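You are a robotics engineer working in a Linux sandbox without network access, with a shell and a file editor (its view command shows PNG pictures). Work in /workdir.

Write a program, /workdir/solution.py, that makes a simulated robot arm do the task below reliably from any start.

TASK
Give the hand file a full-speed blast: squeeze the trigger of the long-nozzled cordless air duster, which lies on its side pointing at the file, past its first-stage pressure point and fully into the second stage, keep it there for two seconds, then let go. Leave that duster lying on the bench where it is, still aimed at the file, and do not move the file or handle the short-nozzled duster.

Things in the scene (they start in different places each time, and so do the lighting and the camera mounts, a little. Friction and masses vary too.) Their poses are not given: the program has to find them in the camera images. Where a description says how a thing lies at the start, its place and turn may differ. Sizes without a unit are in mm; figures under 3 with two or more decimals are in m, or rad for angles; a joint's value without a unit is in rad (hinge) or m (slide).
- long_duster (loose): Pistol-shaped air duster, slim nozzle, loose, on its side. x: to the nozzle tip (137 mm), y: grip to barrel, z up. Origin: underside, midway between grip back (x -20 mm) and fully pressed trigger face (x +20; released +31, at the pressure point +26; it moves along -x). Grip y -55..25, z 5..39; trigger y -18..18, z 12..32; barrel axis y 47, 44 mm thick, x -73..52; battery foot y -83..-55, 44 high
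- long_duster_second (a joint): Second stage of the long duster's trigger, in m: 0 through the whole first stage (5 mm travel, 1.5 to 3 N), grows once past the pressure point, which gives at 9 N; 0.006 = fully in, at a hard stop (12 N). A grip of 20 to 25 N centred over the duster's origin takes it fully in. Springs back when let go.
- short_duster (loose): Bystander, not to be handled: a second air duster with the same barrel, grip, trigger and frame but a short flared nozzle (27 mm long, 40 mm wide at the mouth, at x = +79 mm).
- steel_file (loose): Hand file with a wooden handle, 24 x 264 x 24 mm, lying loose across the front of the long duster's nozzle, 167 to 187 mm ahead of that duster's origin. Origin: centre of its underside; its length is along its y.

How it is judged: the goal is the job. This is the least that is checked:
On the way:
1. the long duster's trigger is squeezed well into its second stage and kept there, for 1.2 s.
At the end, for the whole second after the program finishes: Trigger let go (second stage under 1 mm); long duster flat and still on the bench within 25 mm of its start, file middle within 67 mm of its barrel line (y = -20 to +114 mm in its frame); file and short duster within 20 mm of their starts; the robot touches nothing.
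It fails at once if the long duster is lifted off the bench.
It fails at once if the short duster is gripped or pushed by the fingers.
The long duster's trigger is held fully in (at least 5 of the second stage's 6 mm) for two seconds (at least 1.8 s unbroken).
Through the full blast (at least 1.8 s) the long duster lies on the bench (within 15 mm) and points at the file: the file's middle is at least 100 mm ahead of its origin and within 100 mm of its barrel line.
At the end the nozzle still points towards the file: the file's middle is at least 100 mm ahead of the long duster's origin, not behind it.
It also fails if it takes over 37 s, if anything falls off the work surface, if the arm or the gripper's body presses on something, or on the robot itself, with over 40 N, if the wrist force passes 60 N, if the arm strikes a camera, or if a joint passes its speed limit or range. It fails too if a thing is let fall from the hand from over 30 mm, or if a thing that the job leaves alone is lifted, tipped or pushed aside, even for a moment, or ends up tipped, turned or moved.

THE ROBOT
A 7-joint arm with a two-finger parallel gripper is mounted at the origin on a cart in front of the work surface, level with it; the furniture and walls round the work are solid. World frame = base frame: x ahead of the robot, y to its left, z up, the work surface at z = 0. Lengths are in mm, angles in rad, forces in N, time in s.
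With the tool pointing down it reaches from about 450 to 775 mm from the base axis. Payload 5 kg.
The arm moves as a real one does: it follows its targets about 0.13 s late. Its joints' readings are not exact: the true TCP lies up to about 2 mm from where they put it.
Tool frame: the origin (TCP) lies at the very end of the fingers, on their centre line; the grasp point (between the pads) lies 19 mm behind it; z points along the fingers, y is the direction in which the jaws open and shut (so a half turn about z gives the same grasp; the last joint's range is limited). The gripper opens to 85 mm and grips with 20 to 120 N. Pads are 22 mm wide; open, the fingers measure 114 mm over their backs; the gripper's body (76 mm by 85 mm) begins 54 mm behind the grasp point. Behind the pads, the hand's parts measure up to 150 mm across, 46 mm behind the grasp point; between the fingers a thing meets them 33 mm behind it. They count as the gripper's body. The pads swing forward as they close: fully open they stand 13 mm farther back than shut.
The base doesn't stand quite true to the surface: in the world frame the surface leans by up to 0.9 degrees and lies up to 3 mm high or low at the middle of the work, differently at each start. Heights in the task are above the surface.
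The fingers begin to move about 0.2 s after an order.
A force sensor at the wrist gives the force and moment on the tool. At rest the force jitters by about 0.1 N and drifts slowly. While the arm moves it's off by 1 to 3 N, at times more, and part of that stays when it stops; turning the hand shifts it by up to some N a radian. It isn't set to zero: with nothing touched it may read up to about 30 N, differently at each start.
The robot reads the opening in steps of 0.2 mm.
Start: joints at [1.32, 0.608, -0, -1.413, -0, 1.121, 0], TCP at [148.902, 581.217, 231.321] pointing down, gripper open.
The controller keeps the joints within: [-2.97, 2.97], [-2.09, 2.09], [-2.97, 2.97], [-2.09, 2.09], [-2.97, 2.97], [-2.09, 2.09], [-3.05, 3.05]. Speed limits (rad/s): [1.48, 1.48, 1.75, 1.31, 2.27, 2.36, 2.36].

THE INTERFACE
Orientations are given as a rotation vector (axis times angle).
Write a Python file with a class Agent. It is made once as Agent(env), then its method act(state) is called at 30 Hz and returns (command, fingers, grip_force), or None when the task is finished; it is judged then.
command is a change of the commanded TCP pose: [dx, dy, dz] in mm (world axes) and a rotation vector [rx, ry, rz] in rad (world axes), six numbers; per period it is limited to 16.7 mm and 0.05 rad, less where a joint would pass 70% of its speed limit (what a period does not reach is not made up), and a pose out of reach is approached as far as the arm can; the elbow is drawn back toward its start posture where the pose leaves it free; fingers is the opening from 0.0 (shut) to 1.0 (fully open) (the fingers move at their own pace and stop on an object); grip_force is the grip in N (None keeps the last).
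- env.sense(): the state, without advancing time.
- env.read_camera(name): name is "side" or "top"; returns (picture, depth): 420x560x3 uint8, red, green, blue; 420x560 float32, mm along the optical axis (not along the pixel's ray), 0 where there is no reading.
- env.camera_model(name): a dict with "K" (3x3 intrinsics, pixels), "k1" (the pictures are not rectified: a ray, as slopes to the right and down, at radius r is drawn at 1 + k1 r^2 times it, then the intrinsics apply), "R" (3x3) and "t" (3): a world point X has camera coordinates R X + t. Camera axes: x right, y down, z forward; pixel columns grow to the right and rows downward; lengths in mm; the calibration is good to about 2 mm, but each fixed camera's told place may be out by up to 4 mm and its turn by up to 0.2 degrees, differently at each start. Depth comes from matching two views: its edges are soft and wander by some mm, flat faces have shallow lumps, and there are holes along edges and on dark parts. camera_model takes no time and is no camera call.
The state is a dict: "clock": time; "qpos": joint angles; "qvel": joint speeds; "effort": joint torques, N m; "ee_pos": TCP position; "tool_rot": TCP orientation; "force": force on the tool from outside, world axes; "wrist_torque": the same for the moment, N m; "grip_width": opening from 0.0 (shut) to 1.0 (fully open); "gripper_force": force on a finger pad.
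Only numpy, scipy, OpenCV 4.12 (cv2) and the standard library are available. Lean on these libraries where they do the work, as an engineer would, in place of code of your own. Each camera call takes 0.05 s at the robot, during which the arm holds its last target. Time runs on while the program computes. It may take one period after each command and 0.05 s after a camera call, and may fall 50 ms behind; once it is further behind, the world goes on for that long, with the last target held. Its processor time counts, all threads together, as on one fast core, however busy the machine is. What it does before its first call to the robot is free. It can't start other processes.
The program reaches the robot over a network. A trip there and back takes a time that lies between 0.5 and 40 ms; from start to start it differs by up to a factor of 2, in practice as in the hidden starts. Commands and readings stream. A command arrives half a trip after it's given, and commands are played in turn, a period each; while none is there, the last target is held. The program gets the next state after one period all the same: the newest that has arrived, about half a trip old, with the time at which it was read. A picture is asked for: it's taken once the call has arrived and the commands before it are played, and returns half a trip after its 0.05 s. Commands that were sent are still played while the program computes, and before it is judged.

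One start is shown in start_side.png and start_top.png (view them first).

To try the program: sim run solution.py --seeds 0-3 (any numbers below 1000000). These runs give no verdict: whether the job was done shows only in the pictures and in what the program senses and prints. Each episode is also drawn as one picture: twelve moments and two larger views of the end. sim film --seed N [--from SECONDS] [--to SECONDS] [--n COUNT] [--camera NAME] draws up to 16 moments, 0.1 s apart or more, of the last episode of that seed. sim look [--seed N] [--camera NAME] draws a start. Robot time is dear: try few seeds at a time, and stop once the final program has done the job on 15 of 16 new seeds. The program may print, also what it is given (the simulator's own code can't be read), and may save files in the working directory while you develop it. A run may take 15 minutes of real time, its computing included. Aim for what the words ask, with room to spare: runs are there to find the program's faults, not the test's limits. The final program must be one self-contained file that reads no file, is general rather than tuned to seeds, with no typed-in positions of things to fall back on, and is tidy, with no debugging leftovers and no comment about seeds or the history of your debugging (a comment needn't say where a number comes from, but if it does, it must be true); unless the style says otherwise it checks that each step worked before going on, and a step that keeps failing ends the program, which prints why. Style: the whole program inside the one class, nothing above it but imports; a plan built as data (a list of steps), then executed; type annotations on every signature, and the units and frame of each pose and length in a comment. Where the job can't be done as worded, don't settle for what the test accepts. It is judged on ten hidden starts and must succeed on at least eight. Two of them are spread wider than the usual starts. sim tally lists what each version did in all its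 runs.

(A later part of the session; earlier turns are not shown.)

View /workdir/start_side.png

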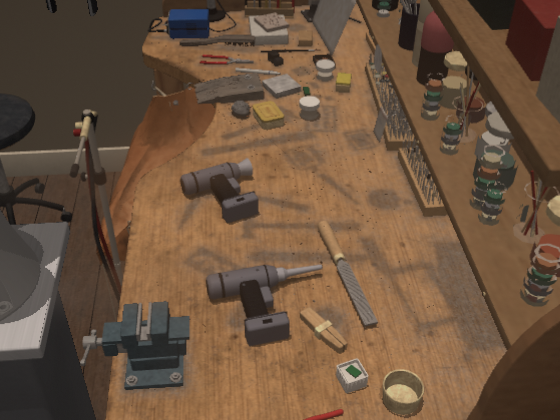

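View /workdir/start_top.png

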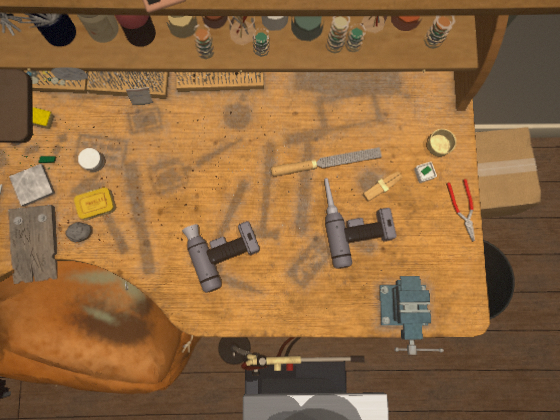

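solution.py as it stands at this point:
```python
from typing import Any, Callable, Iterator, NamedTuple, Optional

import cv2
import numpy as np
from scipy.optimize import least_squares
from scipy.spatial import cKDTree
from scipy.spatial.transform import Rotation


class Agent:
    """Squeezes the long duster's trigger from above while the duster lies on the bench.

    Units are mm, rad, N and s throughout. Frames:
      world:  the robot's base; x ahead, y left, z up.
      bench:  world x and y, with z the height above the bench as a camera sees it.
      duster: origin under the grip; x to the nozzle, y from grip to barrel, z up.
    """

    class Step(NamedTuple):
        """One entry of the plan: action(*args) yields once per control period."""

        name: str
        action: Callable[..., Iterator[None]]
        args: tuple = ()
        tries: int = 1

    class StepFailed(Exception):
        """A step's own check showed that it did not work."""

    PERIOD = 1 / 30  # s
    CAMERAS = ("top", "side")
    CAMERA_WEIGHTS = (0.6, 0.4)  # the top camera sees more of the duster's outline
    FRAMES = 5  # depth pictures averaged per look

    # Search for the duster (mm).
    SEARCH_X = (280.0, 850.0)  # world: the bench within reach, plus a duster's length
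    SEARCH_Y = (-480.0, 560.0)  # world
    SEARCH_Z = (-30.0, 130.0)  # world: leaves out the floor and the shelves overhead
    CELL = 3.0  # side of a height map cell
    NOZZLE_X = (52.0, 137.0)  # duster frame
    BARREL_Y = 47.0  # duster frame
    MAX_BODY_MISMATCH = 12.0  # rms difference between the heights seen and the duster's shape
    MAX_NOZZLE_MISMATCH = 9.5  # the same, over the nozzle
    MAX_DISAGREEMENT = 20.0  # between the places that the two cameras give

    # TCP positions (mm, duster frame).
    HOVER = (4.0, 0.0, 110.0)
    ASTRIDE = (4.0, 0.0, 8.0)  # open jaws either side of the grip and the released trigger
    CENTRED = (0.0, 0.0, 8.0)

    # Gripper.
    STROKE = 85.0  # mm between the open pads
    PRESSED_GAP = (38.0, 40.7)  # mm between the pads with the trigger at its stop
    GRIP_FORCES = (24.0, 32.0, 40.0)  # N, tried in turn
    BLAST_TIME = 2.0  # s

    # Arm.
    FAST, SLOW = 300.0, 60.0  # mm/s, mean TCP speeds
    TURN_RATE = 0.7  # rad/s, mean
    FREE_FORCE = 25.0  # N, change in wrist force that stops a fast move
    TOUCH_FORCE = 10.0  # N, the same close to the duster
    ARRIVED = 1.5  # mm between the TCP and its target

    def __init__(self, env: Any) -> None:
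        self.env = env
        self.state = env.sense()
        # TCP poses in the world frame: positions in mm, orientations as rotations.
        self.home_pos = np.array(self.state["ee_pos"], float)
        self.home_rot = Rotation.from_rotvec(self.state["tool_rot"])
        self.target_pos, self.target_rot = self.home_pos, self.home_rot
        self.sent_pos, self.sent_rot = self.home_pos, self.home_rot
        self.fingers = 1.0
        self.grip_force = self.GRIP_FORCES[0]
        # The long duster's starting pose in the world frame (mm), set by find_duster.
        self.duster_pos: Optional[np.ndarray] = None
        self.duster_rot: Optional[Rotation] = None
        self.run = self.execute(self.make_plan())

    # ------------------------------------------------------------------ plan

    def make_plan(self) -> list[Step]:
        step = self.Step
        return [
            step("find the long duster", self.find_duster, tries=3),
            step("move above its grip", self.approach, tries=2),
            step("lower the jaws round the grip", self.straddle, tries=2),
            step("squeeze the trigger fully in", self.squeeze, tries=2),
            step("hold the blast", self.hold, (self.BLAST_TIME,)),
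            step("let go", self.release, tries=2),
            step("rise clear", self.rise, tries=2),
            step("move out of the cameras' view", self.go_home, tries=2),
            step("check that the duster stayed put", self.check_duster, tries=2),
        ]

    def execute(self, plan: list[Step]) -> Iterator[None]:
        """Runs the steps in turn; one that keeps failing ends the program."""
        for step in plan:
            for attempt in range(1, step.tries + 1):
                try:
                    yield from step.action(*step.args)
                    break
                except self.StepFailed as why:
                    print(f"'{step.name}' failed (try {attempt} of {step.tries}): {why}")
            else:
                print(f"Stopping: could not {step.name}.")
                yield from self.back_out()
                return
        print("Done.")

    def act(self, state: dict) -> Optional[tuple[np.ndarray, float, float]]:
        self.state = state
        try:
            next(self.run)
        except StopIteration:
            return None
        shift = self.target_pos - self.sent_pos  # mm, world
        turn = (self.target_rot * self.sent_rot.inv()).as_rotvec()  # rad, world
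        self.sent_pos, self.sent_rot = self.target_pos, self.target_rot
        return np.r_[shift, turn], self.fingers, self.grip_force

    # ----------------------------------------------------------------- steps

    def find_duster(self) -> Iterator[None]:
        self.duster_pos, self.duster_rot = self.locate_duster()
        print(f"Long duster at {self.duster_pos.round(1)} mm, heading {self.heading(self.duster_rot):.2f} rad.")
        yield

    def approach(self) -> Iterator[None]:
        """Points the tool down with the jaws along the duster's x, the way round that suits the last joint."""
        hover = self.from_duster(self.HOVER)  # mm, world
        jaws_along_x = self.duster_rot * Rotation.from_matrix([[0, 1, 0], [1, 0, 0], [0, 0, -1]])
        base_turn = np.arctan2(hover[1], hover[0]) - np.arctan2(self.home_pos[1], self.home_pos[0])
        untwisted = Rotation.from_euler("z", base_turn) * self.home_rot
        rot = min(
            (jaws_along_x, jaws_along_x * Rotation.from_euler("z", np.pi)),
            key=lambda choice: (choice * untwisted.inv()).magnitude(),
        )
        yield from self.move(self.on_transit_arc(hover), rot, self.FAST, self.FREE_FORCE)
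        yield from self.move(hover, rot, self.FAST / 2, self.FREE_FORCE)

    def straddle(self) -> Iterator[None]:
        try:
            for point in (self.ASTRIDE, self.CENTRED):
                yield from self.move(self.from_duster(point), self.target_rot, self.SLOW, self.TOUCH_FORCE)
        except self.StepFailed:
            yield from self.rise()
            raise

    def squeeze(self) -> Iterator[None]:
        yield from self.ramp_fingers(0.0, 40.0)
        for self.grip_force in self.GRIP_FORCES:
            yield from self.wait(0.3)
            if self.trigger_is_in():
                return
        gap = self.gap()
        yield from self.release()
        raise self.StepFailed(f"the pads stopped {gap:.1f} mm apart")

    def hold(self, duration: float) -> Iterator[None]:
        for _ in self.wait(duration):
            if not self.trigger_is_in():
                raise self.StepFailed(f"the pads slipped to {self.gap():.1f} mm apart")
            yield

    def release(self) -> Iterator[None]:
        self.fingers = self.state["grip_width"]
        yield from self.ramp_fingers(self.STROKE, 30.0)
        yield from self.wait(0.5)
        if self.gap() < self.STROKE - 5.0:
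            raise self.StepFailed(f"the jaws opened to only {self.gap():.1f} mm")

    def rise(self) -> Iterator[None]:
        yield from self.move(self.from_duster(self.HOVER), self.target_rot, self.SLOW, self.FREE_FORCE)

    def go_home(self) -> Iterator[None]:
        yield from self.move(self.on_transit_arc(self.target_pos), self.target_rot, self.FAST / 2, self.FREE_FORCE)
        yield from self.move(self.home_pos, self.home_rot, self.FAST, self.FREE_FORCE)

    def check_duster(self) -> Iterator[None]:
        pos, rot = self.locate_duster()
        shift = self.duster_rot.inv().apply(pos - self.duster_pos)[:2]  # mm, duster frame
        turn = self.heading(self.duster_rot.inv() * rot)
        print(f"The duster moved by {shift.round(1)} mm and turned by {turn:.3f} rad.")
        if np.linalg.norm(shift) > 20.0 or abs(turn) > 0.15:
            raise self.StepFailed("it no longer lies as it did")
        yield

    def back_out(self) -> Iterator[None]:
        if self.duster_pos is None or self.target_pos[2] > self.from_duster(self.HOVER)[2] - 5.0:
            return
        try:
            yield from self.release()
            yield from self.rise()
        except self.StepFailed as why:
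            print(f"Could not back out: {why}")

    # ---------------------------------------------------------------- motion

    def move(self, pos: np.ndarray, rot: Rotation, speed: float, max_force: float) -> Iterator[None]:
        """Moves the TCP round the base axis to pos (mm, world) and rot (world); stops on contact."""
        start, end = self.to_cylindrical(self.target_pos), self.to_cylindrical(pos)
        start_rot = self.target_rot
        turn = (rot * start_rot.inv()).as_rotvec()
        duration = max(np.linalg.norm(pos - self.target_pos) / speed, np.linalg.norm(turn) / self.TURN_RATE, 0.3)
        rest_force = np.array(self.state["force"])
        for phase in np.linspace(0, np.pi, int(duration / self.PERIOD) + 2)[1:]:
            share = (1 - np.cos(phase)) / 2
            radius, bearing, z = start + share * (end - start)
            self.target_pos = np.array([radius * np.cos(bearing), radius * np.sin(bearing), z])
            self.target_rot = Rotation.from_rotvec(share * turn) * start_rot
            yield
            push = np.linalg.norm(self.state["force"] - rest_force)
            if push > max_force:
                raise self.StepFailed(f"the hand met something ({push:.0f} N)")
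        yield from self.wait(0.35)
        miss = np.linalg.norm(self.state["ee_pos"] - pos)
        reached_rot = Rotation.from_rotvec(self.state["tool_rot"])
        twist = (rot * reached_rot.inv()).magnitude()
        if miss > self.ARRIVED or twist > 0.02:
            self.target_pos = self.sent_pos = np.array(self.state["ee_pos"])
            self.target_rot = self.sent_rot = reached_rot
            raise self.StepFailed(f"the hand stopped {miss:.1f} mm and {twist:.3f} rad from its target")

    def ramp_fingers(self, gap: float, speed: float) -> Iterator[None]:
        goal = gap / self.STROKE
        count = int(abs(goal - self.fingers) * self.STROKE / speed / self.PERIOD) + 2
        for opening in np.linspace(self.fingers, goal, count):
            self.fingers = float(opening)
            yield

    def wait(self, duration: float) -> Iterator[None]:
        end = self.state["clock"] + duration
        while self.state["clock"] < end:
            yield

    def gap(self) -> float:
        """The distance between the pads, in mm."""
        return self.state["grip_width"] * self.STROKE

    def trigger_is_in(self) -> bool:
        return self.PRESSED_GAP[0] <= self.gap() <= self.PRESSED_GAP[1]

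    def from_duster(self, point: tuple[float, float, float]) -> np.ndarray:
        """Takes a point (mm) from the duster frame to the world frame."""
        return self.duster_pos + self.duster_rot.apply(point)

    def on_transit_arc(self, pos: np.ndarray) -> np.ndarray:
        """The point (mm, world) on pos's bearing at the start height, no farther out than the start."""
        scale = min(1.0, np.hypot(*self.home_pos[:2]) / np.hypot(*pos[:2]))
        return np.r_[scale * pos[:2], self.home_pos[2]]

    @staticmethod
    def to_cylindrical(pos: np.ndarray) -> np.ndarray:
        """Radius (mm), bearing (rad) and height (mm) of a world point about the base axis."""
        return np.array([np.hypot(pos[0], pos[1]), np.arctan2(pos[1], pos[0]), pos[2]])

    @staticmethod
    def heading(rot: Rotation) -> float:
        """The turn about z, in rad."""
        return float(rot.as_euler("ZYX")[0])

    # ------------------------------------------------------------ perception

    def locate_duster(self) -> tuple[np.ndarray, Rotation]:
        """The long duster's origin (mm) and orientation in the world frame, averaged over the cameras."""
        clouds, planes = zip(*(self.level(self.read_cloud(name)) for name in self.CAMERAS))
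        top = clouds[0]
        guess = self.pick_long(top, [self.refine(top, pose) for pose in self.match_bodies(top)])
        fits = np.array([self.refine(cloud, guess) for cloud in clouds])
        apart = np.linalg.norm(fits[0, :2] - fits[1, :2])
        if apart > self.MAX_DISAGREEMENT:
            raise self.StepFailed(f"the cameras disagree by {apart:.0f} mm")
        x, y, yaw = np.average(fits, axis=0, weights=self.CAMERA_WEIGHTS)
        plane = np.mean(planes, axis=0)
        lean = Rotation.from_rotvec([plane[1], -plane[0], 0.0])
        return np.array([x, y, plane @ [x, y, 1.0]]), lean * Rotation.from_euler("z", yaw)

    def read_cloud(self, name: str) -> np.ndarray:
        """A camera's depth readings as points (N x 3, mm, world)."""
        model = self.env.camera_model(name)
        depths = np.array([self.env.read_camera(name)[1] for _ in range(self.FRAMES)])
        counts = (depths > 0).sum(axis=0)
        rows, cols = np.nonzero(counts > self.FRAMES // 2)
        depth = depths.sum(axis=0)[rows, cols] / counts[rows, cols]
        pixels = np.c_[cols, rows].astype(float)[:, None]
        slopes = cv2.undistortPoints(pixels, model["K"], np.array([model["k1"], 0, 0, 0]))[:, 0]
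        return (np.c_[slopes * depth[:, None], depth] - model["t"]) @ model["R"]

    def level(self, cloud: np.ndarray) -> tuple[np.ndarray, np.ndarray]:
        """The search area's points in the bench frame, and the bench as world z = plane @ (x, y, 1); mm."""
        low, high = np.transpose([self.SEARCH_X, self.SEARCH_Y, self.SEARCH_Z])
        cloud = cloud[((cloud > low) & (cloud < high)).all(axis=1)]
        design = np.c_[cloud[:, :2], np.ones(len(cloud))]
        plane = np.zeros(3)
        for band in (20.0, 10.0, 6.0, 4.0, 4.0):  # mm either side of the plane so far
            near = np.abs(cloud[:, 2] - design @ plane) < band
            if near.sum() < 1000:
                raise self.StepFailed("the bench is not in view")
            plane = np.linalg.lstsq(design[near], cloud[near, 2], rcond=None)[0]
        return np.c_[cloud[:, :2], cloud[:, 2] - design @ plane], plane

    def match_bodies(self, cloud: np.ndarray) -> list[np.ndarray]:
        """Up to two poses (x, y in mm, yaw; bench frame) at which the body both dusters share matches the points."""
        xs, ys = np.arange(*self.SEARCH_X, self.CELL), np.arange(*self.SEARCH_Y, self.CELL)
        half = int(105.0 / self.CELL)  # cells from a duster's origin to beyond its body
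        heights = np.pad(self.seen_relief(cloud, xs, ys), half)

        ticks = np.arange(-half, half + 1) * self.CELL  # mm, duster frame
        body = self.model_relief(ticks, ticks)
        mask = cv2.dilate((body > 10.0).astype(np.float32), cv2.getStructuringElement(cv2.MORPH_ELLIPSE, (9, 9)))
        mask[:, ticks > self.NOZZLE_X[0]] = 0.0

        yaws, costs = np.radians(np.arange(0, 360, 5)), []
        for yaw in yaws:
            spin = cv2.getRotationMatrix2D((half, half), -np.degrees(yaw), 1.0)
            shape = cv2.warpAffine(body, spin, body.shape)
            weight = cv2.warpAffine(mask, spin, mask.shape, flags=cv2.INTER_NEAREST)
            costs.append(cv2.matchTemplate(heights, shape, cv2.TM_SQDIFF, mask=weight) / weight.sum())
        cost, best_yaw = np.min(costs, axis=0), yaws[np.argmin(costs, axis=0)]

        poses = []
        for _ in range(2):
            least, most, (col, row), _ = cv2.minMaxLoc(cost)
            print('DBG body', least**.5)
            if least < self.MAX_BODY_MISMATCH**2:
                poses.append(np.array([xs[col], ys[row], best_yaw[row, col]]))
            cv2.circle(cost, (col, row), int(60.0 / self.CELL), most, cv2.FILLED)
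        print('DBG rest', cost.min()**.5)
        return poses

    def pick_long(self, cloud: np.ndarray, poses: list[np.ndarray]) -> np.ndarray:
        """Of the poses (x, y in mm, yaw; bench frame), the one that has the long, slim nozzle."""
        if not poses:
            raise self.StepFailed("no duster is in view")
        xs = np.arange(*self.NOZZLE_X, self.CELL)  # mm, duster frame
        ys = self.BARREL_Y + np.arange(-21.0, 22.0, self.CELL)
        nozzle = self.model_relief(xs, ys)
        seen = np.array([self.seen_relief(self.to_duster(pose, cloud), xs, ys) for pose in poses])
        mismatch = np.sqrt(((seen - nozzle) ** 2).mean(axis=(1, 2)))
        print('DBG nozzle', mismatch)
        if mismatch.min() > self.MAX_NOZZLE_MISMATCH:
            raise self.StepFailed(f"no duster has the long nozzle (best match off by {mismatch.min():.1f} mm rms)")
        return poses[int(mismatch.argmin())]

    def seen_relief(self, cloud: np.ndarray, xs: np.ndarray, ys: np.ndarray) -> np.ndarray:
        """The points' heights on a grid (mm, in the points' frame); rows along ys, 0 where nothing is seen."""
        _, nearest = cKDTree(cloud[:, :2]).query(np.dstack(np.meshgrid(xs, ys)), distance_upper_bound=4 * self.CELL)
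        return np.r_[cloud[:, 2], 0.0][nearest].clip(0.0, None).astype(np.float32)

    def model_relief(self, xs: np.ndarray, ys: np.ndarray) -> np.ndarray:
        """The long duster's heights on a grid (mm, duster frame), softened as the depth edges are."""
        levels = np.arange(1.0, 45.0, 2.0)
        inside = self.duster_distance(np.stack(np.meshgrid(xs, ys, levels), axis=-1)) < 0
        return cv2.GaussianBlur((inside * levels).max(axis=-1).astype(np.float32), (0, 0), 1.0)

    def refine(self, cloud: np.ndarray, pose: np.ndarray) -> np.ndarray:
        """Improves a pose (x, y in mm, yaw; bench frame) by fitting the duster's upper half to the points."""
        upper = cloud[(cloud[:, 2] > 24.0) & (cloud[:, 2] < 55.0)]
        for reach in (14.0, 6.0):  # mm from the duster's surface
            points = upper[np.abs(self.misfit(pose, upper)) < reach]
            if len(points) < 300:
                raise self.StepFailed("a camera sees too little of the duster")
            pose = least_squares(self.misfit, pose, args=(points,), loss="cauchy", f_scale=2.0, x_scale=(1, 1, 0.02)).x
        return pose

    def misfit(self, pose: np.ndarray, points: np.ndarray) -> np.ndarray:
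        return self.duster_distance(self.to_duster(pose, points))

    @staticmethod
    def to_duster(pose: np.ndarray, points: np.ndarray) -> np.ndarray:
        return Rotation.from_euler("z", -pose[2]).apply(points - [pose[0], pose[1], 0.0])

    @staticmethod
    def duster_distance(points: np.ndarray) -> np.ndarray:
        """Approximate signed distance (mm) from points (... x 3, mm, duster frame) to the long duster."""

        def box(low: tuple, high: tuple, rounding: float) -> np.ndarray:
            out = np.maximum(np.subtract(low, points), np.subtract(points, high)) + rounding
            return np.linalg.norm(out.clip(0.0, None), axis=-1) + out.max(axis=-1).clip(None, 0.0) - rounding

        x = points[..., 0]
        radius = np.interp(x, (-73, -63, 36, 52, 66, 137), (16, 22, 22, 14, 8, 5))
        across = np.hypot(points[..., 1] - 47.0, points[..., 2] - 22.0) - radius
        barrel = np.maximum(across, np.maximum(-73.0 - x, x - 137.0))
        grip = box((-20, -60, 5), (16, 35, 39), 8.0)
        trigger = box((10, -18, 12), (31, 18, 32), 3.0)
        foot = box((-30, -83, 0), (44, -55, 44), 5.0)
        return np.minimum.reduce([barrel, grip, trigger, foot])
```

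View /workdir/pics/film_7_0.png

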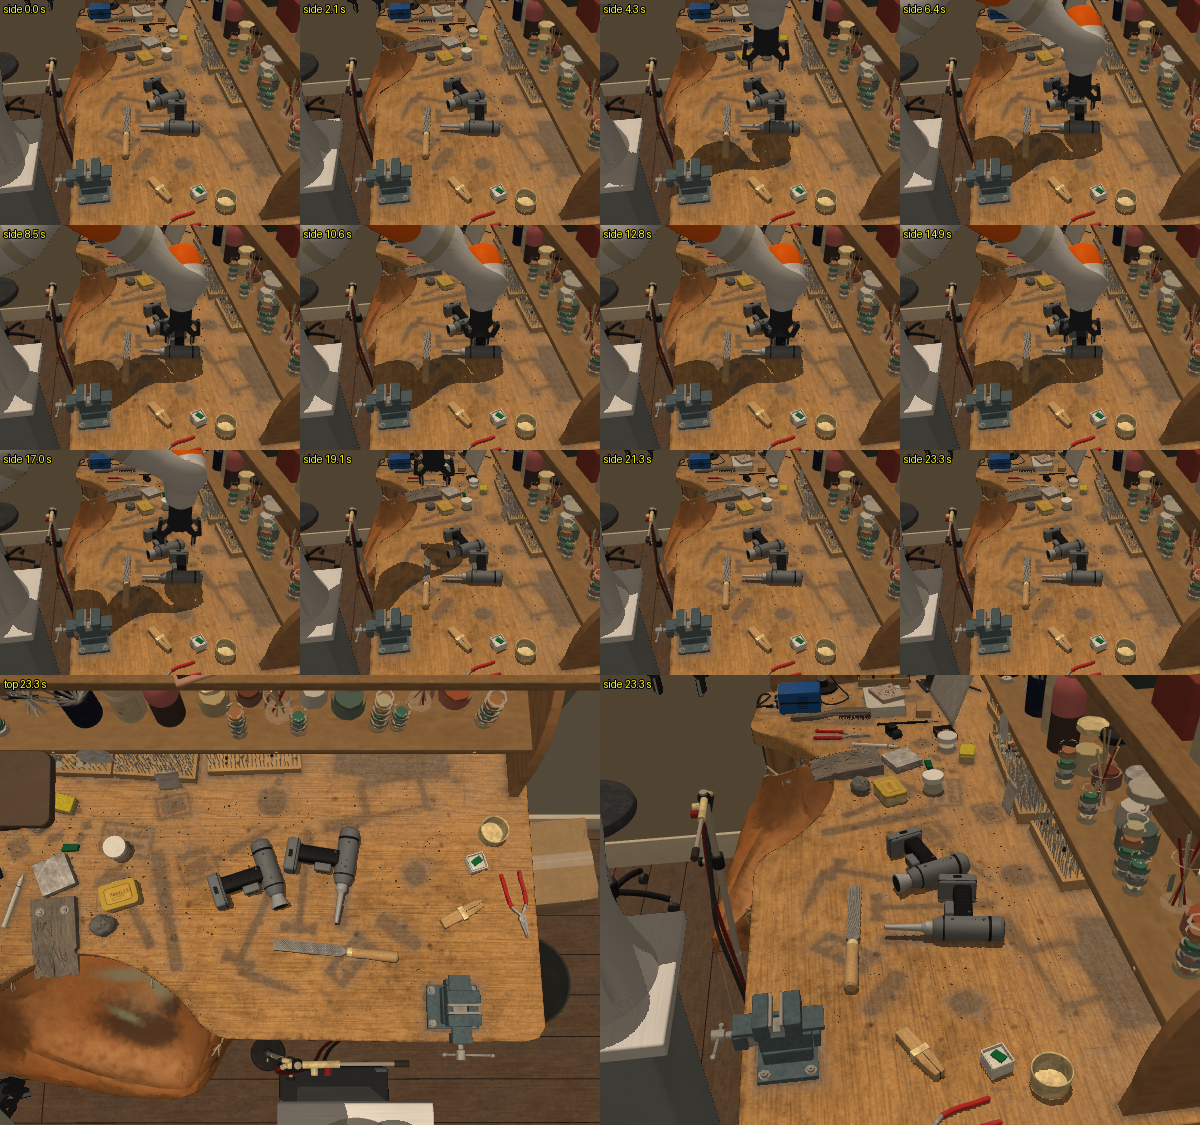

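```bash
cd /workdir; python - <<'E'
import re
s=open('solution.py').read()
s=re.sub(r" *print\('DBG.*\n","",s)

a=s.index('    # TCP positions (mm'); b=s.index('    def __init__')
s=s[:a]+'''    # The grip and trigger, and the TCP's places beside them (mm, duster frame).
    GRIP_BACK_X = -20.0
    TRIGGER_X = (20.0, 31.0)  # its face, fully pressed and released
    HOVER = (5.5, 0.0, 75.0)
    ASTRIDE = (5.5, 0.0, 8.0)  # midway between the grip's back and the released trigger

    # Gripper; a gap is the distance between the pads, in mm.
    STROKE = 85.0  # fully open
    LOOSE_GAP = 60.0  # just clear of the grip and the released trigger
    SQUEEZE_GAP = 28.0  # ordered well past the stop, so that the grip force builds up
    PRESSED_GAP = (37.0, 40.0)  # as read with the trigger at its stop and the pads loaded
    JAWS_FAST, JAWS_SLOW = 50.0, 18.0  # mm/s
    GRIP_FORCE = 24.0  # N
    EXTRA_GRIP = 8.0  # N, added after a squeeze that fell short
    STOP_FORCE = 14.0  # N on a pad: more than the trigger's spring can hold back
    BLAST_TIME = 2.0  # s

    # Arm.
    FAST, SLOW = 280.0, 50.0  # mm/s, mean TCP speeds
    SWING_RATE, TWIST_RATE = 0.55, 0.8  # rad/s, mean, of the base and of the hand
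    FREE_FORCE = 20.0  # N, change in wrist force that stops a move
    TOUCH_FORCE = 8.0  # N, the same while the jaws go down round the grip
    ARRIVED = (1.5, 0.02)  # mm and rad between the TCP and its target
    STAYED_PUT = (20.0, 0.15)  # mm and rad between the duster's first and last poses

'''+s[b:]
s=s.replace("self.GRIP_FORCES[0]","self.GRIP_FORCE")

a=s.index('    def straddle'); b=s.index('    def hold')
s=s[:a]+'''    def straddle(self) -> Iterator[None]:
        yield from self.move(self.from_duster(self.ASTRIDE), self.target_rot, self.SLOW, self.TOUCH_FORCE)

    def squeeze(self) -> Iterator[None]:
        """Closes the jaws until the gap and the pad force both show the trigger at its stop."""
        yield from self.drive_jaws(self.LOOSE_GAP, self.JAWS_FAST)
        for _ in chain(self.drive_jaws(self.SQUEEZE_GAP, self.JAWS_SLOW), self.wait(0.7)):
            if self.trigger_is_in():
                self.fingers = self.SQUEEZE_GAP / self.STROKE
                yield from self.wait(0.1)  # the grip force is still rising
                return
            yield
        reading = self.describe_grip()
        yield from self.release()
        self.grip_force += self.EXTRA_GRIP
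        raise self.StepFailed(f"the trigger did not reach its stop ({reading})")

'''+s[b:]
s=s.replace('''f"the pads slipped to {self.gap():.1f} mm apart"''','''f"the trigger left its stop ({self.describe_grip()})"''')
s=s.replace('''        yield from self.ramp_fingers(self.STROKE, 30.0)
        yield from self.wait(0.5)
''','''        if self.gap() < self.LOOSE_GAP:
            yield from self.drive_jaws(self.LOOSE_GAP, self.JAWS_SLOW)
        self.fingers = 1.0
        yield from self.wait(0.9)
''')
s=s.replace("> 20.0 or abs(turn) > 0.15","> self.STAYED_PUT[0] or abs(turn) > self.STAYED_PUT[1]")
s=s.replace('''    def back_out(self) -> Iterator[None]:
''','''    def back_out(self) -> Iterator[None]:
        """After a failure, lets go and rises if the hand is down at the duster."""
''')

a=s.index('    def move('); b=s.index('    def wait(')
s=s[:a]+'''    def move(self, pos: np.ndarray, rot: Rotation, speed: float, max_force: float) -> Iterator[None]:
        """Moves the TCP to pos (mm, world) and rot (world); on contact it backs off and fails."""
        path = self.plan_path(pos, rot, speed)
        rest_force = np.array(self.state["force"])
        for index, pose in enumerate(path):
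            self.target_pos, self.target_rot = pose
            yield
            push = np.linalg.norm(self.state["force"] - rest_force)
            if push > max_force:
                for earlier in path[index::-1][:15]:
                    self.target_pos, self.target_rot = earlier
                    yield
                yield from self.wait(0.35)
                raise self.StepFailed(f"the hand met something ({push:.0f} N)")
        yield from self.wait(0.35)
        reached_pos, reached_rot = np.array(self.state["ee_pos"]), Rotation.from_rotvec(self.state["tool_rot"])
        miss, twist = np.linalg.norm(reached_pos - pos), (rot * reached_rot.inv()).magnitude()
        if miss > self.ARRIVED[0] or twist > self.ARRIVED[1]:
            # The controller drops what it cannot reach, so the next move starts from where the hand is.
            self.target_pos = self.sent_pos = reached_pos
            self.target_rot = self.sent_rot = reached_rot
            raise self.StepFailed(f"the hand stopped {miss:.1f} mm and {twist:.3f} rad from its target")

    def plan_path(self, pos: np.ndarray, rot: Rotation, speed: float) -> list[tuple[np.ndarray, Rotation]]:
        """One TCP pose (mm, world) per period, swinging smoothly round the base axis to pos and rot."""
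        start = self.to_cylindrical(self.target_pos)
        change = self.to_cylindrical(pos) - start
        swing = change[1]
        twist = (Rotation.from_euler("z", -swing) * rot * self.target_rot.inv()).as_rotvec()
        duration = max(
            np.linalg.norm(pos - self.target_pos) / speed,
            abs(swing) / self.SWING_RATE,
            np.linalg.norm(twist) / self.TWIST_RATE,
            0.3,
        )
        path = []
        for share in (1 - np.cos(np.linspace(0, np.pi, int(duration / self.PERIOD) + 2))) / 2:
            radius, bearing, z = start + share * change
            turn = Rotation.from_euler("z", share * swing) * Rotation.from_rotvec(share * twist)
            path.append((np.array([radius * np.cos(bearing), radius * np.sin(bearing), z]), turn * self.target_rot))
        return path

    def drive_jaws(self, gap: float, speed: float) -> Iterator[None]:
        """Takes the jaws to gap (mm) at speed (mm/s).

        The hand follows half the trigger's travel, so the rear pad stands still and does not drag the duster.
        """
        count = int(abs(gap - self.fingers * self.STROKE) / speed / self.PERIOD) + 2
        for opening in np.linspace(self.fingers, gap / self.STROKE, count):
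            self.fingers = float(opening)
            face = np.clip(self.GRIP_BACK_X + self.gap(), *self.TRIGGER_X)  # mm, duster frame
            self.target_pos = self.from_duster(((self.GRIP_BACK_X + face) / 2, *self.ASTRIDE[1:]))
            yield

'''+s[b:]
s=s.replace('''        return self.PRESSED_GAP[0] <= self.gap() <= self.PRESSED_GAP[1]
''','''        least, most = self.PRESSED_GAP
        return least <= self.gap() <= most and self.state["gripper_force"] > self.STOP_FORCE

    def describe_grip(self) -> str:
        return f"gap {self.gap():.1f} mm, pad force {self.state['gripper_force']:.0f} N"
''')
s=s.replace("from typing","from itertools import chain\nfrom typing",1)
s=s.replace('''points: np.ndarray) -> np.ndarray:
        return self.duster_distance''','''points: np.ndarray) -> np.ndarray:
        """Signed distances (mm) from points (mm, bench frame) to a duster at pose (x, y in mm, yaw)."""
        return self.duster_distance''')
s=s.replace('''points: np.ndarray) -> np.ndarray:
        return Rotation''','''points: np.ndarray) -> np.ndarray:
        """Takes points (mm) from the bench frame to that of a duster at pose (x, y in mm, yaw)."""
        return Rotation''')
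s=s.replace("points[..., 1] - 47.0","points[..., 1] - Agent.BARREL_Y")
s=s.replace('''({self.describe_grip()})")
            yield
''','''({self.describe_grip()})")
            yield
        print(f"Trigger held fully in for {duration:.1f} s ({self.describe_grip()}).")
''')
open('solution.py','w').write(s)
E
cat > tail_trace.txt <<'E'

_A=Agent
class Agent(_A):
    n=0; f0=None; g=0
    def act(self,s):
        r=super().act(s); self.n+=1
        if self.duster_pos is not None:
            p=self.duster_rot.inv().apply(s['ee_pos']-self.duster_pos); g=s['grip_width']*85
            if p[2]<9 and self.f0 is None: self.f0=s['force'].copy()
            if p[2]<15 and self.n%4==0 and abs(g-self.g)>.3 and self.f0 is not None:
                self.g=g
                print('%.2f'%s['clock'],p.round(1),self.duster_rot.inv().apply(s['force']-self.f0).round(1),'cmd %.1f gap %.1f gf %.1f'%(self.fingers*85,g,s['gripper_force']))
        return r
E
cat solution.py tail_trace.txt > dbg.py; sim run dbg.py --seeds 1-3
```

```text
seed 1: ran (21.93 s, 1.44 s of it while the program computed)
  peaks (forces smoothed over 0.04 s; joint_speed as a share of its limit): {'wrist_N': 25.46, 'joint_speed': 0.47}
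  printed:
    Long duster at [517.2  88.1  -1.8] mm, heading -1.08 rad.
    6.95 [ 5.5 -0.   8.5] [0.1 0.3 0.5] cmd 85.0 gap 85.0 gf 0.0
    7.48 [5.5 0.  8. ] [0.6 0.3 0.7] cmd 72.5 gap 83.6 gf 0.0
    7.62 [5.5 0.  8. ] [0.4 0.2 0.5] cmd 66.2 gap 77.4 gf 0.0
    7.75 [5.5 0.  8. ] [0.9 0.2 0.8] cmd 60.0 gap 71.1 gf 0.0
    7.88 [5.5 0.  8. ] [0.7 0.2 0.9] cmd 58.2 gap 64.9 gf 0.0
    8.02 [ 5.5 -0.   8. ] [0.7 0.3 1. ] cmd 55.9 gap 60.1 gf 0.0
    8.15 [5.5 0.  8. ] [0.6 0.3 0.9] cmd 53.5 gap 57.7 gf 0.0
    8.28 [5.6 0.  8. ] [ 2.2 -0.1  2.6] cmd 51.1 gap 55.3 gf 0.8
    8.42 [5.7 0.1 8.1] [2.8 0.  2.9] cmd 48.7 gap 53.0 gf 1.0
    8.55 [5.7 0.1 8.1] [3.  0.1 3.1] cmd 46.4 gap 50.6 gf 1.2
    8.68 [5.5 0.1 8.1] [ 3.5 -0.   3.2] cmd 44.0 gap 48.2 gf 1.4
    8.82 [4.7 0.1 8.1] [ 4.7 -0.2  4.8] cmd 41.6 gap 46.0 gf 2.0
    8.95 [3.4 0.2 8.3] [ 3.5 -1.6 11.6] cmd 39.3 gap 43.6 gf 8.4
    9.08 [2.2 0.2 8.4] [ 3.5 -2.9 18.6] cmd 36.9 gap 41.4 gf 9.9
    9.22 [1.2 0.3 8.5] [ 5.1 -4.4 25.2] cmd 28.0 gap 39.2 gf 20.6
    Trigger held fully in for 2.0 s (gap 39.0 mm, pad force 21 N).
    11.62 [0.9 0.4 8.5] [ 6.4 -1.7 16.7] cmd 44.4 gap 40.2 gf 8.6
    11.75 [0.8 0.4 8.4] [ 3.2  0.9 10.3] cmd 46.8 gap 42.6 gf 9.0
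    11.88 [1.4 0.3 8.2] [0.2 1.4 4.9] cmd 49.2 gap 45.0 gf 9.3
    12.02 [2.4 0.2 8.1] [0.8 2.2 0.7] cmd 51.6 gap 47.4 gf 2.7
    12.15 [3.5 0.1 8. ] [-0.2  1.2 -1.6] cmd 54.0 gap 49.8 gf 2.1
    12.28 [4.6 0.  8. ] [0.4 0.2 0.6] cmd 56.4 gap 52.2 gf 0.1
    12.42 [5.4 0.  8. ] [ 0.8 -0.2  1. ] cmd 58.8 gap 54.5 gf 0.0
    12.55 [5.5 0.  8. ] [0.4 0.  1.1] cmd 85.0 gap 56.9 gf 0.0
    12.68 [5.5 0.  8. ] [0.4 0.  1.1] cmd 85.0 gap 59.3 gf 0.0
    12.82 [5.5 0.  8. ] [0.3 0.1 1.2] cmd 85.0 gap 72.7 gf 0.0
    12.95 [5.5 0.  8. ] [ 0.1 -0.1  1.5] cmd 85.0 gap 85.0 gf 0.0
    The duster moved by [-4.1  0.1] mm and turned by -0.012 rad.
    Done.
seed 2: ran (21.09 s, 1.39 s of it while the program computed)
  peaks (forces smoothed over 0.04 s; joint_speed as a share of its limit): {'wrist_N': 41.25, 'joint_speed': 0.51}
  printed:
    Long duster at [4.16e+02 1.59e+02 2.00e-01] mm, heading -0.24 rad.
    6.52 [ 5.5 -0.   8.5] [-0.1 -0.6 -0. ] cmd 85.0 gap 85.0 gf 0.0
    7.05 [5.5 0.  8. ] [ 0.1 -0.4  0.2] cmd 72.5 gap 83.6 gf 0.0
    7.18 [5.5 0.  8. ] [-0.1 -0.2  0.3] cmd 66.2 gap 77.4 gf 0.0
    7.32 [5.5 0.  8. ] [-0.2 -0.3  0.1] cmd 60.0 gap 71.1 gf 0.0
    7.45 [5.5 0.  8. ] [-0.  -0.2  0.1] cmd 58.2 gap 64.9 gf 0.0
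    7.58 [5.5 0.  8. ] [0.1 0.1 0.2] cmd 55.9 gap 60.1 gf 0.0
    7.72 [5.5 0.  8. ] [0.1 0.  0.1] cmd 53.5 gap 57.7 gf 0.0
    7.85 [5.5 0.  8. ] [ 0.  -0.   0.2] cmd 51.1 gap 55.3 gf 0.0
    7.98 [5.5 0.  8. ] [ 0.1 -0.1  0.1] cmd 48.7 gap 53.0 gf 0.0
    8.12 [ 5.1 -0.1  8. ] [-4.6 -0.2  6.7] cmd 46.4 gap 50.8 gf 3.8
    8.25 [ 4.5 -0.   8. ] [-9.2  0.1 13.5] cmd 44.0 gap 48.4 gf 6.9
    8.38 [ 3.5 -0.   8.1] [-10.1   0.2  15.7] cmd 41.6 gap 46.0 gf 8.0
    8.52 [ 2.5 -0.   8.2] [-10.9  -1.8  28.4] cmd 39.3 gap 43.8 gf 15.5
    8.65 [ 1.4 -0.   8.3] [-12.1  -2.5  35. ] cmd 36.9 gap 41.6 gf 17.3
    8.78 [0.3 0.  8.3] [-11.5  -3.2  38. ] cmd 28.0 gap 39.4 gf 19.3
    Trigger held fully in for 2.0 s (gap 39.4 mm, pad force 20 N).
    11.18 [0.6 0.1 8.3] [ 3.4 -3.6 17.8] cmd 45.3 gap 41.2 gf 9.9
    11.32 [1.2 0.2 8.2] [ 3.4 -1.   9.1] cmd 47.6 gap 43.6 gf 8.5
    11.45 [1.9 0.1 8.1] [-0.9  1.   2.5] cmd 50.0 gap 45.8 gf 3.5
    11.58 [2.8 0.1 8. ] [ 0.4  0.8 -0.9] cmd 52.4 gap 48.2 gf 2.3
    11.72 [3.9 0.  8. ] [ 0.4  0.7 -1.8] cmd 54.7 gap 50.6 gf 1.6
    11.85 [ 5. -0.  8.] [ 1.  -0.2  0.6] cmd 57.1 gap 53.0 gf 0.0
    11.98 [ 5.5 -0.   8. ] [ 0.6 -0.1  0.5] cmd 59.4 gap 55.1 gf 0.0
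    12.12 [ 5.5 -0.   8. ] [ 0.7 -0.   0.3] cmd 85.0 gap 57.5 gf 0.0
    12.25 [5.5 0.  8. ] [ 0.7 -0.   0.4] cmd 85.0 gap 59.9 gf 0.0
    12.38 [ 5.5 -0.   8. ] [ 0.6 -0.2  0.3] cmd 85.0 gap 77.0 gf 0.0
    12.52 [5.5 0.  8. ] [ 0.6 -0.1  0.3] cmd 85.0 gap 85.0 gf 0.0
    The duster moved by [-0.7 -0.1] mm and turned by 0.004 rad.
    Done.
seed 3: ran (22.87 s, 1.46 s of it while the program computed)
  peaks (forces smoothed over 0.04 s; joint_speed as a share of its limit): {'wrist_N': 23.79, 'joint_speed': 0.44}
  printed:
    Long duster at [637.7 -19.7  -2.1] mm, heading 1.26 rad.
    7.50 [5.5 0.  8.2] [-0.1 -0.4  0.4] cmd 85.0 gap 85.0 gf 0.0
    8.03 [ 5.5 -0.   8. ] [-0.2 -0.3  0.5] cmd 69.4 gap 80.4 gf 0.0
    8.17 [ 5.5 -0.   8. ] [ 0.  -0.2  0.3] cmd 63.1 gap 74.3 gf 0.0
    8.30 [ 5.5 -0.   8. ] [-0.  -0.2  0.6] cmd 59.4 gap 68.1 gf 0.0
    8.43 [ 5.6 -0.   8. ] [ 1.7 -0.2  2.4] cmd 57.0 gap 61.7 gf 0.9
    8.57 [ 5.7 -0.1  8.1] [2.2 0.  2.4] cmd 54.7 gap 58.9 gf 1.1
    8.70 [ 5.8 -0.1  8.1] [2.5 0.  2.7] cmd 52.3 gap 56.5 gf 1.3
    8.83 [ 5.8 -0.1  8.1] [2.8 0.1 3.4] cmd 49.9 gap 54.1 gf 1.4
    8.97 [ 6.  -0.1  8.2] [ 5.8 -0.1  4.7] cmd 47.6 gap 51.8 gf 2.7
    9.10 [ 6.4 -0.2  8.4] [9.7 1.  9.4] cmd 45.2 gap 49.6 gf 4.5
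    9.23 [ 5.9 -0.3  8.4] [ 9.6  0.7 10.1] cmd 42.8 gap 47.2 gf 4.7
    9.37 [ 4.8 -0.3  8.5] [10.1  1.1 11.4] cmd 40.4 gap 44.8 gf 5.0
    9.50 [ 3.7 -0.4  8.5] [10.5  0.1 12.7] cmd 38.1 gap 42.4 gf 5.4
    9.63 [ 2.4 -0.5  8.6] [10.6  1.1 15.1] cmd 35.7 gap 40.0 gf 6.5
    9.77 [ 1.8 -0.5  8.8] [14.9  1.9 19.2] cmd 28.0 gap 39.0 gf 21.9
    Trigger held fully in for 2.0 s (gap 39.0 mm, pad force 22 N).
    12.17 [ 1.1 -0.5  8.6] [11.  -0.8 11.6] cmd 45.6 gap 41.4 gf 5.5
    12.30 [ 1.2 -0.4  8.4] [ 2.9 -0.7  9.4] cmd 48.0 gap 43.8 gf 8.5
    12.43 [ 1.9 -0.3  8.2] [-0.8 -1.5  4. ] cmd 50.4 gap 46.2 gf 3.2
    12.57 [ 2.9 -0.2  8.1] [-0.1 -1.9  1. ] cmd 52.8 gap 48.6 gf 2.4
    12.70 [ 4.1 -0.1  8. ] [-0.5 -0.2 -0. ] cmd 55.2 gap 51.0 gf 0.3
    12.83 [ 5.1 -0.   8. ] [-0.1  0.1  0.7] cmd 57.6 gap 53.3 gf 0.0
    12.97 [5.5 0.  8. ] [0.1 0.  0.4] cmd 60.0 gap 55.7 gf 0.0
    13.10 [ 5.4 -0.   8. ] [0.1 0.1 0.5] cmd 85.0 gap 58.1 gf 0.0
    13.23 [ 5.5 -0.   8. ] [ 0.1 -0.   0.5] cmd 85.0 gap 63.5 gf 0.0
    13.37 [ 5.5 -0.   8. ] [0.2 0.1 0.4] cmd 85.0 gap 81.4 gf 0.0
    13.50 [ 5.5 -0.   8. ] [ 0.1 -0.1  0.4] cmd 85.0 gap 85.0 gf 0.0
    The duster moved by [-6.8  0. ] mm and turned by 0.001 rad.
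    Done.
seed 1 drawn, picture: /workdir/pics/film_10_1.png
seed 2 drawn, picture: /workdir/pics/film_10_2.png
seed 3 drawn, picture: /workdir/pics/film_10_3.png
3 run
```

```bash
cd /workdir; python - <<'E'
s=open('solution.py').read()
s=s.replace('''    # The grip and trigger, and the TCP's places beside them (mm, duster frame).
    GRIP_BACK_X = -20.0
    TRIGGER_X = (20.0, 31.0)  # its face, fully pressed and released
''','''    # TCP positions (mm, duster frame).
''')
s=s.replace('''    LOOSE_GAP = 60.0''','''    TRIGGER_GAPS = (40.0, 51.0)  # grip back to trigger face, fully pressed and released
    LOOSE_GAP = 60.0''')
s=s.replace("50.0, 18.0  # mm/s","50.0, 13.0  # mm/s")
s=s.replace('''    def __init__''','''    # How the hand follows the duster while gripping it; x, y, z of the duster frame.
    SHIFT_PER_TRAVEL = (-0.5, 0.0, 0.15)  # mm per mm of trigger travel
    EASY_LOAD = ((-2.0, -2.0, -1.0), (2.0, 2.0, 5.0))  # N, the range of wrist force it does not yield to
    GIVE_RATE = (0.25, 0.15, 0.08)  # mm/s per N beyond that range
    MAX_GIVE = (8.0, 3.0, 3.0)  # mm

    def __init__''',1)
s=s.replace('''        # The long duster's starting''','''        self.free_force = np.zeros(3)  # N, world: the wrist's reading just before the squeeze
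        self.give = np.zeros(3)  # mm, duster frame: how far the hand has yielded
        # The long duster's starting''')
s=s.replace('''        yield from self.drive_jaws(self.LOOSE_GAP, self.JAWS_FAST)
        for _ in chain(self.drive_jaws(self.SQUEEZE_GAP, self.JAWS_SLOW), self.wait(0.7)):
''','''        self.free_force = np.array(self.state["force"])
        closing = chain(
            self.drive_jaws(self.LOOSE_GAP, self.JAWS_FAST),
            self.drive_jaws(self.SQUEEZE_GAP, self.JAWS_SLOW),
            self.wait(0.7),
        )
        for _ in self.compliantly(closing):
''')
s=s.replace("for _ in self.wait(duration):","for _ in self.compliantly(self.wait(duration)):")
s=s.replace("yield from self.drive_jaws(self.LOOSE_GAP, self.JAWS_SLOW)","yield from self.compliantly(self.drive_jaws(self.LOOSE_GAP, self.JAWS_SLOW))")
a=s.index('    def drive_jaws('); b=s.index('    def wait(')
s=s[:a]+'''    def drive_jaws(self, gap: float, speed: float) -> Iterator[None]:
        """Takes the jaws to gap (mm) at speed (mm/s)."""
        count = int(abs(gap - self.fingers * self.STROKE) / speed / self.PERIOD) + 2
        for opening in np.linspace(self.fingers, gap / self.STROKE, count):
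            self.fingers = float(opening)
            yield

    def compliantly(self, action: Iterator[None]) -> Iterator[None]:
        """Runs a jaw action while the hand keeps the pads from dragging the duster or pinning it to the bench.

        The hand shifts with the trigger's travel so that the rear pad stands still despite closing and
        swinging forward, and it yields to whatever wrist force remains.
        """
        pressed, released = self.TRIGGER_GAPS
        for _ in action:
            load = self.duster_rot.inv().apply(self.state["force"] - self.free_force)  # N, duster frame
            self.give += (load - np.clip(load, *self.EASY_LOAD)) * self.GIVE_RATE * self.PERIOD
            self.give = np.clip(self.give, np.negative(self.MAX_GIVE), self.MAX_GIVE)
            # Taking the wider of the read and ordered gaps makes any lag press the duster down, not lift it.
            travel = released - np.clip(max(self.gap(), self.fingers * self.STROKE), pressed, released)
            self.target_pos = self.from_duster(self.give + self.ASTRIDE + np.multiply(travel, self.SHIFT_PER_TRAVEL))
            yield

'''+s[b:]
s=s.replace("point: tuple[float, float, float]","point: ArrayLike").replace("import numpy as np\n","import numpy as np\nfrom numpy.typing import ArrayLike\n")
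s=s.replace('''        print(f"Long duster at {self.duster_pos.round(1)} mm, heading''','''        x, y, z = self.duster_pos
        print(f"Long duster at ({x:.0f}, {y:.0f}, {z:.0f}) mm, heading''')
s=s.replace("(16, 35, 39)","(14, 35, 39)").replace("(16, 22, 22, 14, 8, 5)","(17, 22, 22, 13, 8, 5)")
open('solution.py','w').write(s)
E
sed -i 's/self.n%4==0 and abs(g-self.g)>.3/self.n%6==0 and g<62 and (abs(g-self.g)>.3 or self.n%18==0)/' tail_trace.txt
cat solution.py tail_trace.txt > dbg.py; sim run dbg.py --seeds 2-4
```

```text
seed 2: ran (22.03 s, 1.47 s of it while the program computed)
  peaks (forces smoothed over 0.04 s; joint_speed as a share of its limit): {'wrist_N': 18.73, 'joint_speed': 0.51}
  printed:
    Long duster at (417, 159, 0) mm, heading -0.24 rad.
    7.64 [5.5 0.  8. ] [-0.3  0.4  0.2] cmd 57.0 gap 60.1 gf 0.0
    7.84 [ 5.5 -0.   8. ] [-0.8  0.2  0.1] cmd 54.4 gap 57.5 gf 0.0
    8.04 [ 5.5 -0.   8. ] [-0.5  0.4  0.3] cmd 51.8 gap 54.9 gf 0.0
    8.24 [ 5.1 -0.   8. ] [-5.9  0.4  4.9] cmd 49.2 gap 52.4 gf 2.5
    8.44 [ 4.7 -0.1  8. ] [-8.5 -0.  11.9] cmd 46.6 gap 49.8 gf 6.1
    8.64 [ 3.4 -0.   8.4] [-8.9 -0.2 13.2] cmd 44.0 gap 47.2 gf 7.1
    8.84 [ 2.2 -0.   8.9] [-6.1 -0.3 10.9] cmd 41.4 gap 44.8 gf 12.3
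    9.04 [0.8 0.  9.4] [-4.5 -0.3  8.3] cmd 38.8 gap 42.2 gf 12.8
    9.24 [-0.5 -0.   9.8] [-3.4 -0.2  6.1] cmd 36.2 gap 39.6 gf 13.5
    9.44 [-0.9  0.  10.1] [-0.6 -1.1  6.2] cmd 28.0 gap 38.8 gf 23.4
    9.64 [-0.9  0.  10.1] [-0.2 -1.4  6.1] cmd 28.0 gap 38.8 gf 23.4
    10.24 [-0.9 -0.  10.1] [-0.2 -1.4  5.5] cmd 28.0 gap 38.8 gf 23.5
    10.84 [-0.9 -0.  10.1] [-0.3 -1.5  5.3] cmd 28.0 gap 38.8 gf 23.5
    Trigger held fully in for 2.0 s (gap 38.8 mm, pad force 24 N).
    11.44 [-0.9  0.  10.2] [-0.3 -1.7  5.2] cmd 39.7 gap 38.8 gf 23.5
    11.84 [0.4 0.  9.7] [-1.3 -0.2  3.1] cmd 44.9 gap 41.8 gf 11.4
    12.04 [ 1.6 -0.   9.3] [-1.5 -0.2  2.8] cmd 47.5 gap 44.4 gf 10.2
    12.24 [ 2.9 -0.   8.9] [-1.7  0.4  0.9] cmd 50.1 gap 47.0 gf 3.4
    12.44 [ 4.1 -0.   8.5] [-0.5  0.2 -0.6] cmd 52.7 gap 49.6 gf 2.1
    12.64 [ 4.4 -0.   8.4] [-0.5 -0.2  0.4] cmd 55.2 gap 52.2 gf 0.0
    12.84 [4.4 0.  8.4] [-0.1  0.1  0.1] cmd 57.8 gap 54.7 gf 0.0
    13.04 [ 4.4 -0.   8.4] [-0.3  0.1  0.2] cmd 85.0 gap 57.3 gf 0.0
    13.24 [ 4.4 -0.   8.4] [-0.6 -0.1 -0. ] cmd 85.0 gap 59.9 gf 0.0
    The duster moved by [ 0.7 -0.2] mm and turned by 0.005 rad.
    Done.
seed 3: ran (23.75 s, 1.43 s of it while the program computed)
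  peaks (forces smoothed over 0.04 s; joint_speed as a share of its limit): {'wrist_N': 9.27, 'joint_speed': 0.44}
  printed:
    Long duster at (638, -19, -2) mm, heading 1.26 rad.
    8.45 [ 5.5 -0.   8. ] [-0.3 -0.2  0.3] cmd 57.8 gap 61.7 gf 0.0
    8.65 [ 5.7 -0.1  8.1] [ 1.9 -0.2  2.3] cmd 55.2 gap 58.3 gf 1.0
    8.85 [ 5.8 -0.1  8.1] [ 2.2 -0.2  2.5] cmd 52.6 gap 55.7 gf 1.2
    9.05 [ 5.9 -0.1  8.1] [2.9 0.  2.6] cmd 50.1 gap 53.1 gf 1.4
    9.25 [ 5.9 -0.1  8.1] [3.  0.1 3.3] cmd 47.5 gap 50.6 gf 1.5
    9.45 [ 5.9 -0.2  8.4] [6.8 0.4 6.2] cmd 44.9 gap 48.0 gf 3.6
    9.65 [ 4.8 -0.2  8.8] [ 5.4 -0.1  6.2] cmd 42.3 gap 45.4 gf 6.2
    9.85 [ 3.5 -0.2  9.2] [ 4.2 -0.2  6.6] cmd 39.7 gap 43.0 gf 8.2
    10.05 [ 2.3 -0.3  9.6] [ 3.7 -0.1  6.1] cmd 37.1 gap 40.4 gf 9.8
    10.25 [ 1.6 -0.3 10. ] [ 4.9 -0.1  6.9] cmd 28.0 gap 38.8 gf 23.3
    10.85 [ 1.7 -0.2 10. ] [ 3.1 -0.2  6.5] cmd 28.0 gap 38.8 gf 23.6
    11.45 [ 1.8 -0.2 10.1] [2.4 0.  6.3] cmd 28.0 gap 38.8 gf 23.5
    12.05 [ 1.8 -0.2 10.1] [ 1.7 -0.1  5.8] cmd 28.0 gap 38.8 gf 23.5
    Trigger held fully in for 2.0 s (gap 38.8 mm, pad force 23 N).
    12.65 [ 2.6 -0.2  9.7] [-1.4 -0.8  4.2] cmd 44.0 gap 41.0 gf 11.8
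    12.85 [ 3.9 -0.2  9.3] [-1.5 -0.6  4.4] cmd 46.6 gap 43.6 gf 10.6
    13.05 [ 5.1 -0.1  8.9] [-1.7 -0.9  2.8] cmd 49.2 gap 46.2 gf 3.7
    13.25 [ 6.4 -0.1  8.5] [-2.  -1.   2.4] cmd 51.8 gap 48.8 gf 2.9
    13.45 [ 7.1 -0.1  8.3] [-0.1 -0.2  0.3] cmd 54.4 gap 51.4 gf 0.0
    13.65 [ 7.  -0.   8.2] [ 0.3 -0.6  0.1] cmd 57.0 gap 53.9 gf 0.0
    13.85 [7.  0.  8.2] [-0.1 -0.3  0.4] cmd 59.6 gap 56.5 gf 0.0
    14.05 [ 7.  -0.   8.2] [ 0.1 -0.4  0.4] cmd 85.0 gap 59.1 gf 0.0
    The duster moved by [-3.   0.1] mm and turned by -0.003 rad.
    Done.
seed 4: ran (24.93 s, 1.48 s of it while the program computed)
  peaks (forces smoothed over 0.04 s; joint_speed as a share of its limit): {'wrist_N': 15.58, 'joint_speed': 0.37}
  printed:
    Long duster at (659, 278, -1) mm, heading -2.43 rad.
    'move above its grip' failed (try 1 of 2): the hand stopped 0.0 mm and 0.123 rad from its target
    8.85 [5.5 0.  8. ] [-0.2  0.2 -0. ] cmd 55.7 gap 58.7 gf 0.0
    9.05 [5.1 0.  8.2] [-3.3 -0.1  1.9] cmd 53.1 gap 56.1 gf 1.6
    9.25 [4.6 0.1 8.5] [-5.4  0.6  5.5] cmd 50.5 gap 53.5 gf 2.7
    9.45 [4.1 0.1 8.8] [-7.4  0.7  9.3] cmd 47.9 gap 51.2 gf 3.8
    9.65 [3.2 0.2 9.2] [-9.3  0.8 11.5] cmd 45.3 gap 48.6 gf 7.1
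    9.85 [1.8 0.2 9.6] [-7.3  0.6 11.6] cmd 42.7 gap 46.0 gf 7.0
    10.05 [ 0.6  0.1 10. ] [-4.8 -0.6 12.2] cmd 40.1 gap 43.4 gf 12.9
    10.25 [-0.8  0.1 10.5] [-4.7 -0.3 11.3] cmd 37.5 gap 40.8 gf 13.8
    10.45 [-1.7  0.1 10.8] [-0.9 -0.3 12.1] cmd 28.0 gap 39.0 gf 22.6
    10.85 [-1.8  0.1 10.9] [-0.7 -0.5 10. ] cmd 28.0 gap 39.0 gf 22.9
    11.45 [-1.8  0.1 11. ] [-1.4 -0.2  7.8] cmd 28.0 gap 38.8 gf 23.2
    12.05 [-1.8  0.1 11.1] [-1.7  0.1  6.7] cmd 28.0 gap 38.8 gf 23.3
    Trigger held fully in for 2.0 s (gap 38.8 mm, pad force 23 N).
    12.65 [-1.7  0.1 11.1] [-3.2  0.3  6.1] cmd 41.4 gap 38.8 gf 23.5
    12.85 [-0.8  0.1 10.8] [-3.   0.7  4.6] cmd 44.0 gap 41.0 gf 13.0
    13.05 [ 0.5  0.1 10.4] [-2.7  0.4  4.9] cmd 46.6 gap 43.6 gf 11.5
    13.25 [ 1.7  0.1 10. ] [-3.9  0.7  3.6] cmd 49.2 gap 46.2 gf 4.8
    13.45 [3.  0.1 9.6] [-3.6  1.   3.1] cmd 51.8 gap 48.8 gf 3.9
    13.65 [3.9 0.1 9.2] [0.1 0.1 0.3] cmd 54.4 gap 51.4 gf 0.0
    13.85 [3.9 0.1 9.1] [-0.   0.1  0.4] cmd 57.0 gap 53.9 gf 0.0
    14.05 [3.9 0.  9.1] [-0.1  0.3  0.4] cmd 59.6 gap 56.5 gf 0.0
    14.25 [3.9 0.  9.1] [-0.2  0.3  0.4] cmd 85.0 gap 59.1 gf 0.0
    'move out of the cameras' view' failed (try 1 of 2): the hand stopped 0.1 mm and 0.124 rad from its target
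    The duster moved by [ 1.2 -0.3] mm and turned by -0.011 rad.
    Done.
seed 2 drawn, picture: /workdir/pics/film_13_2.png
seed 3 drawn, picture: /workdir/pics/film_13_3.png
seed 4 drawn, picture: /workdir/pics/film_13_4.png
3 run
```

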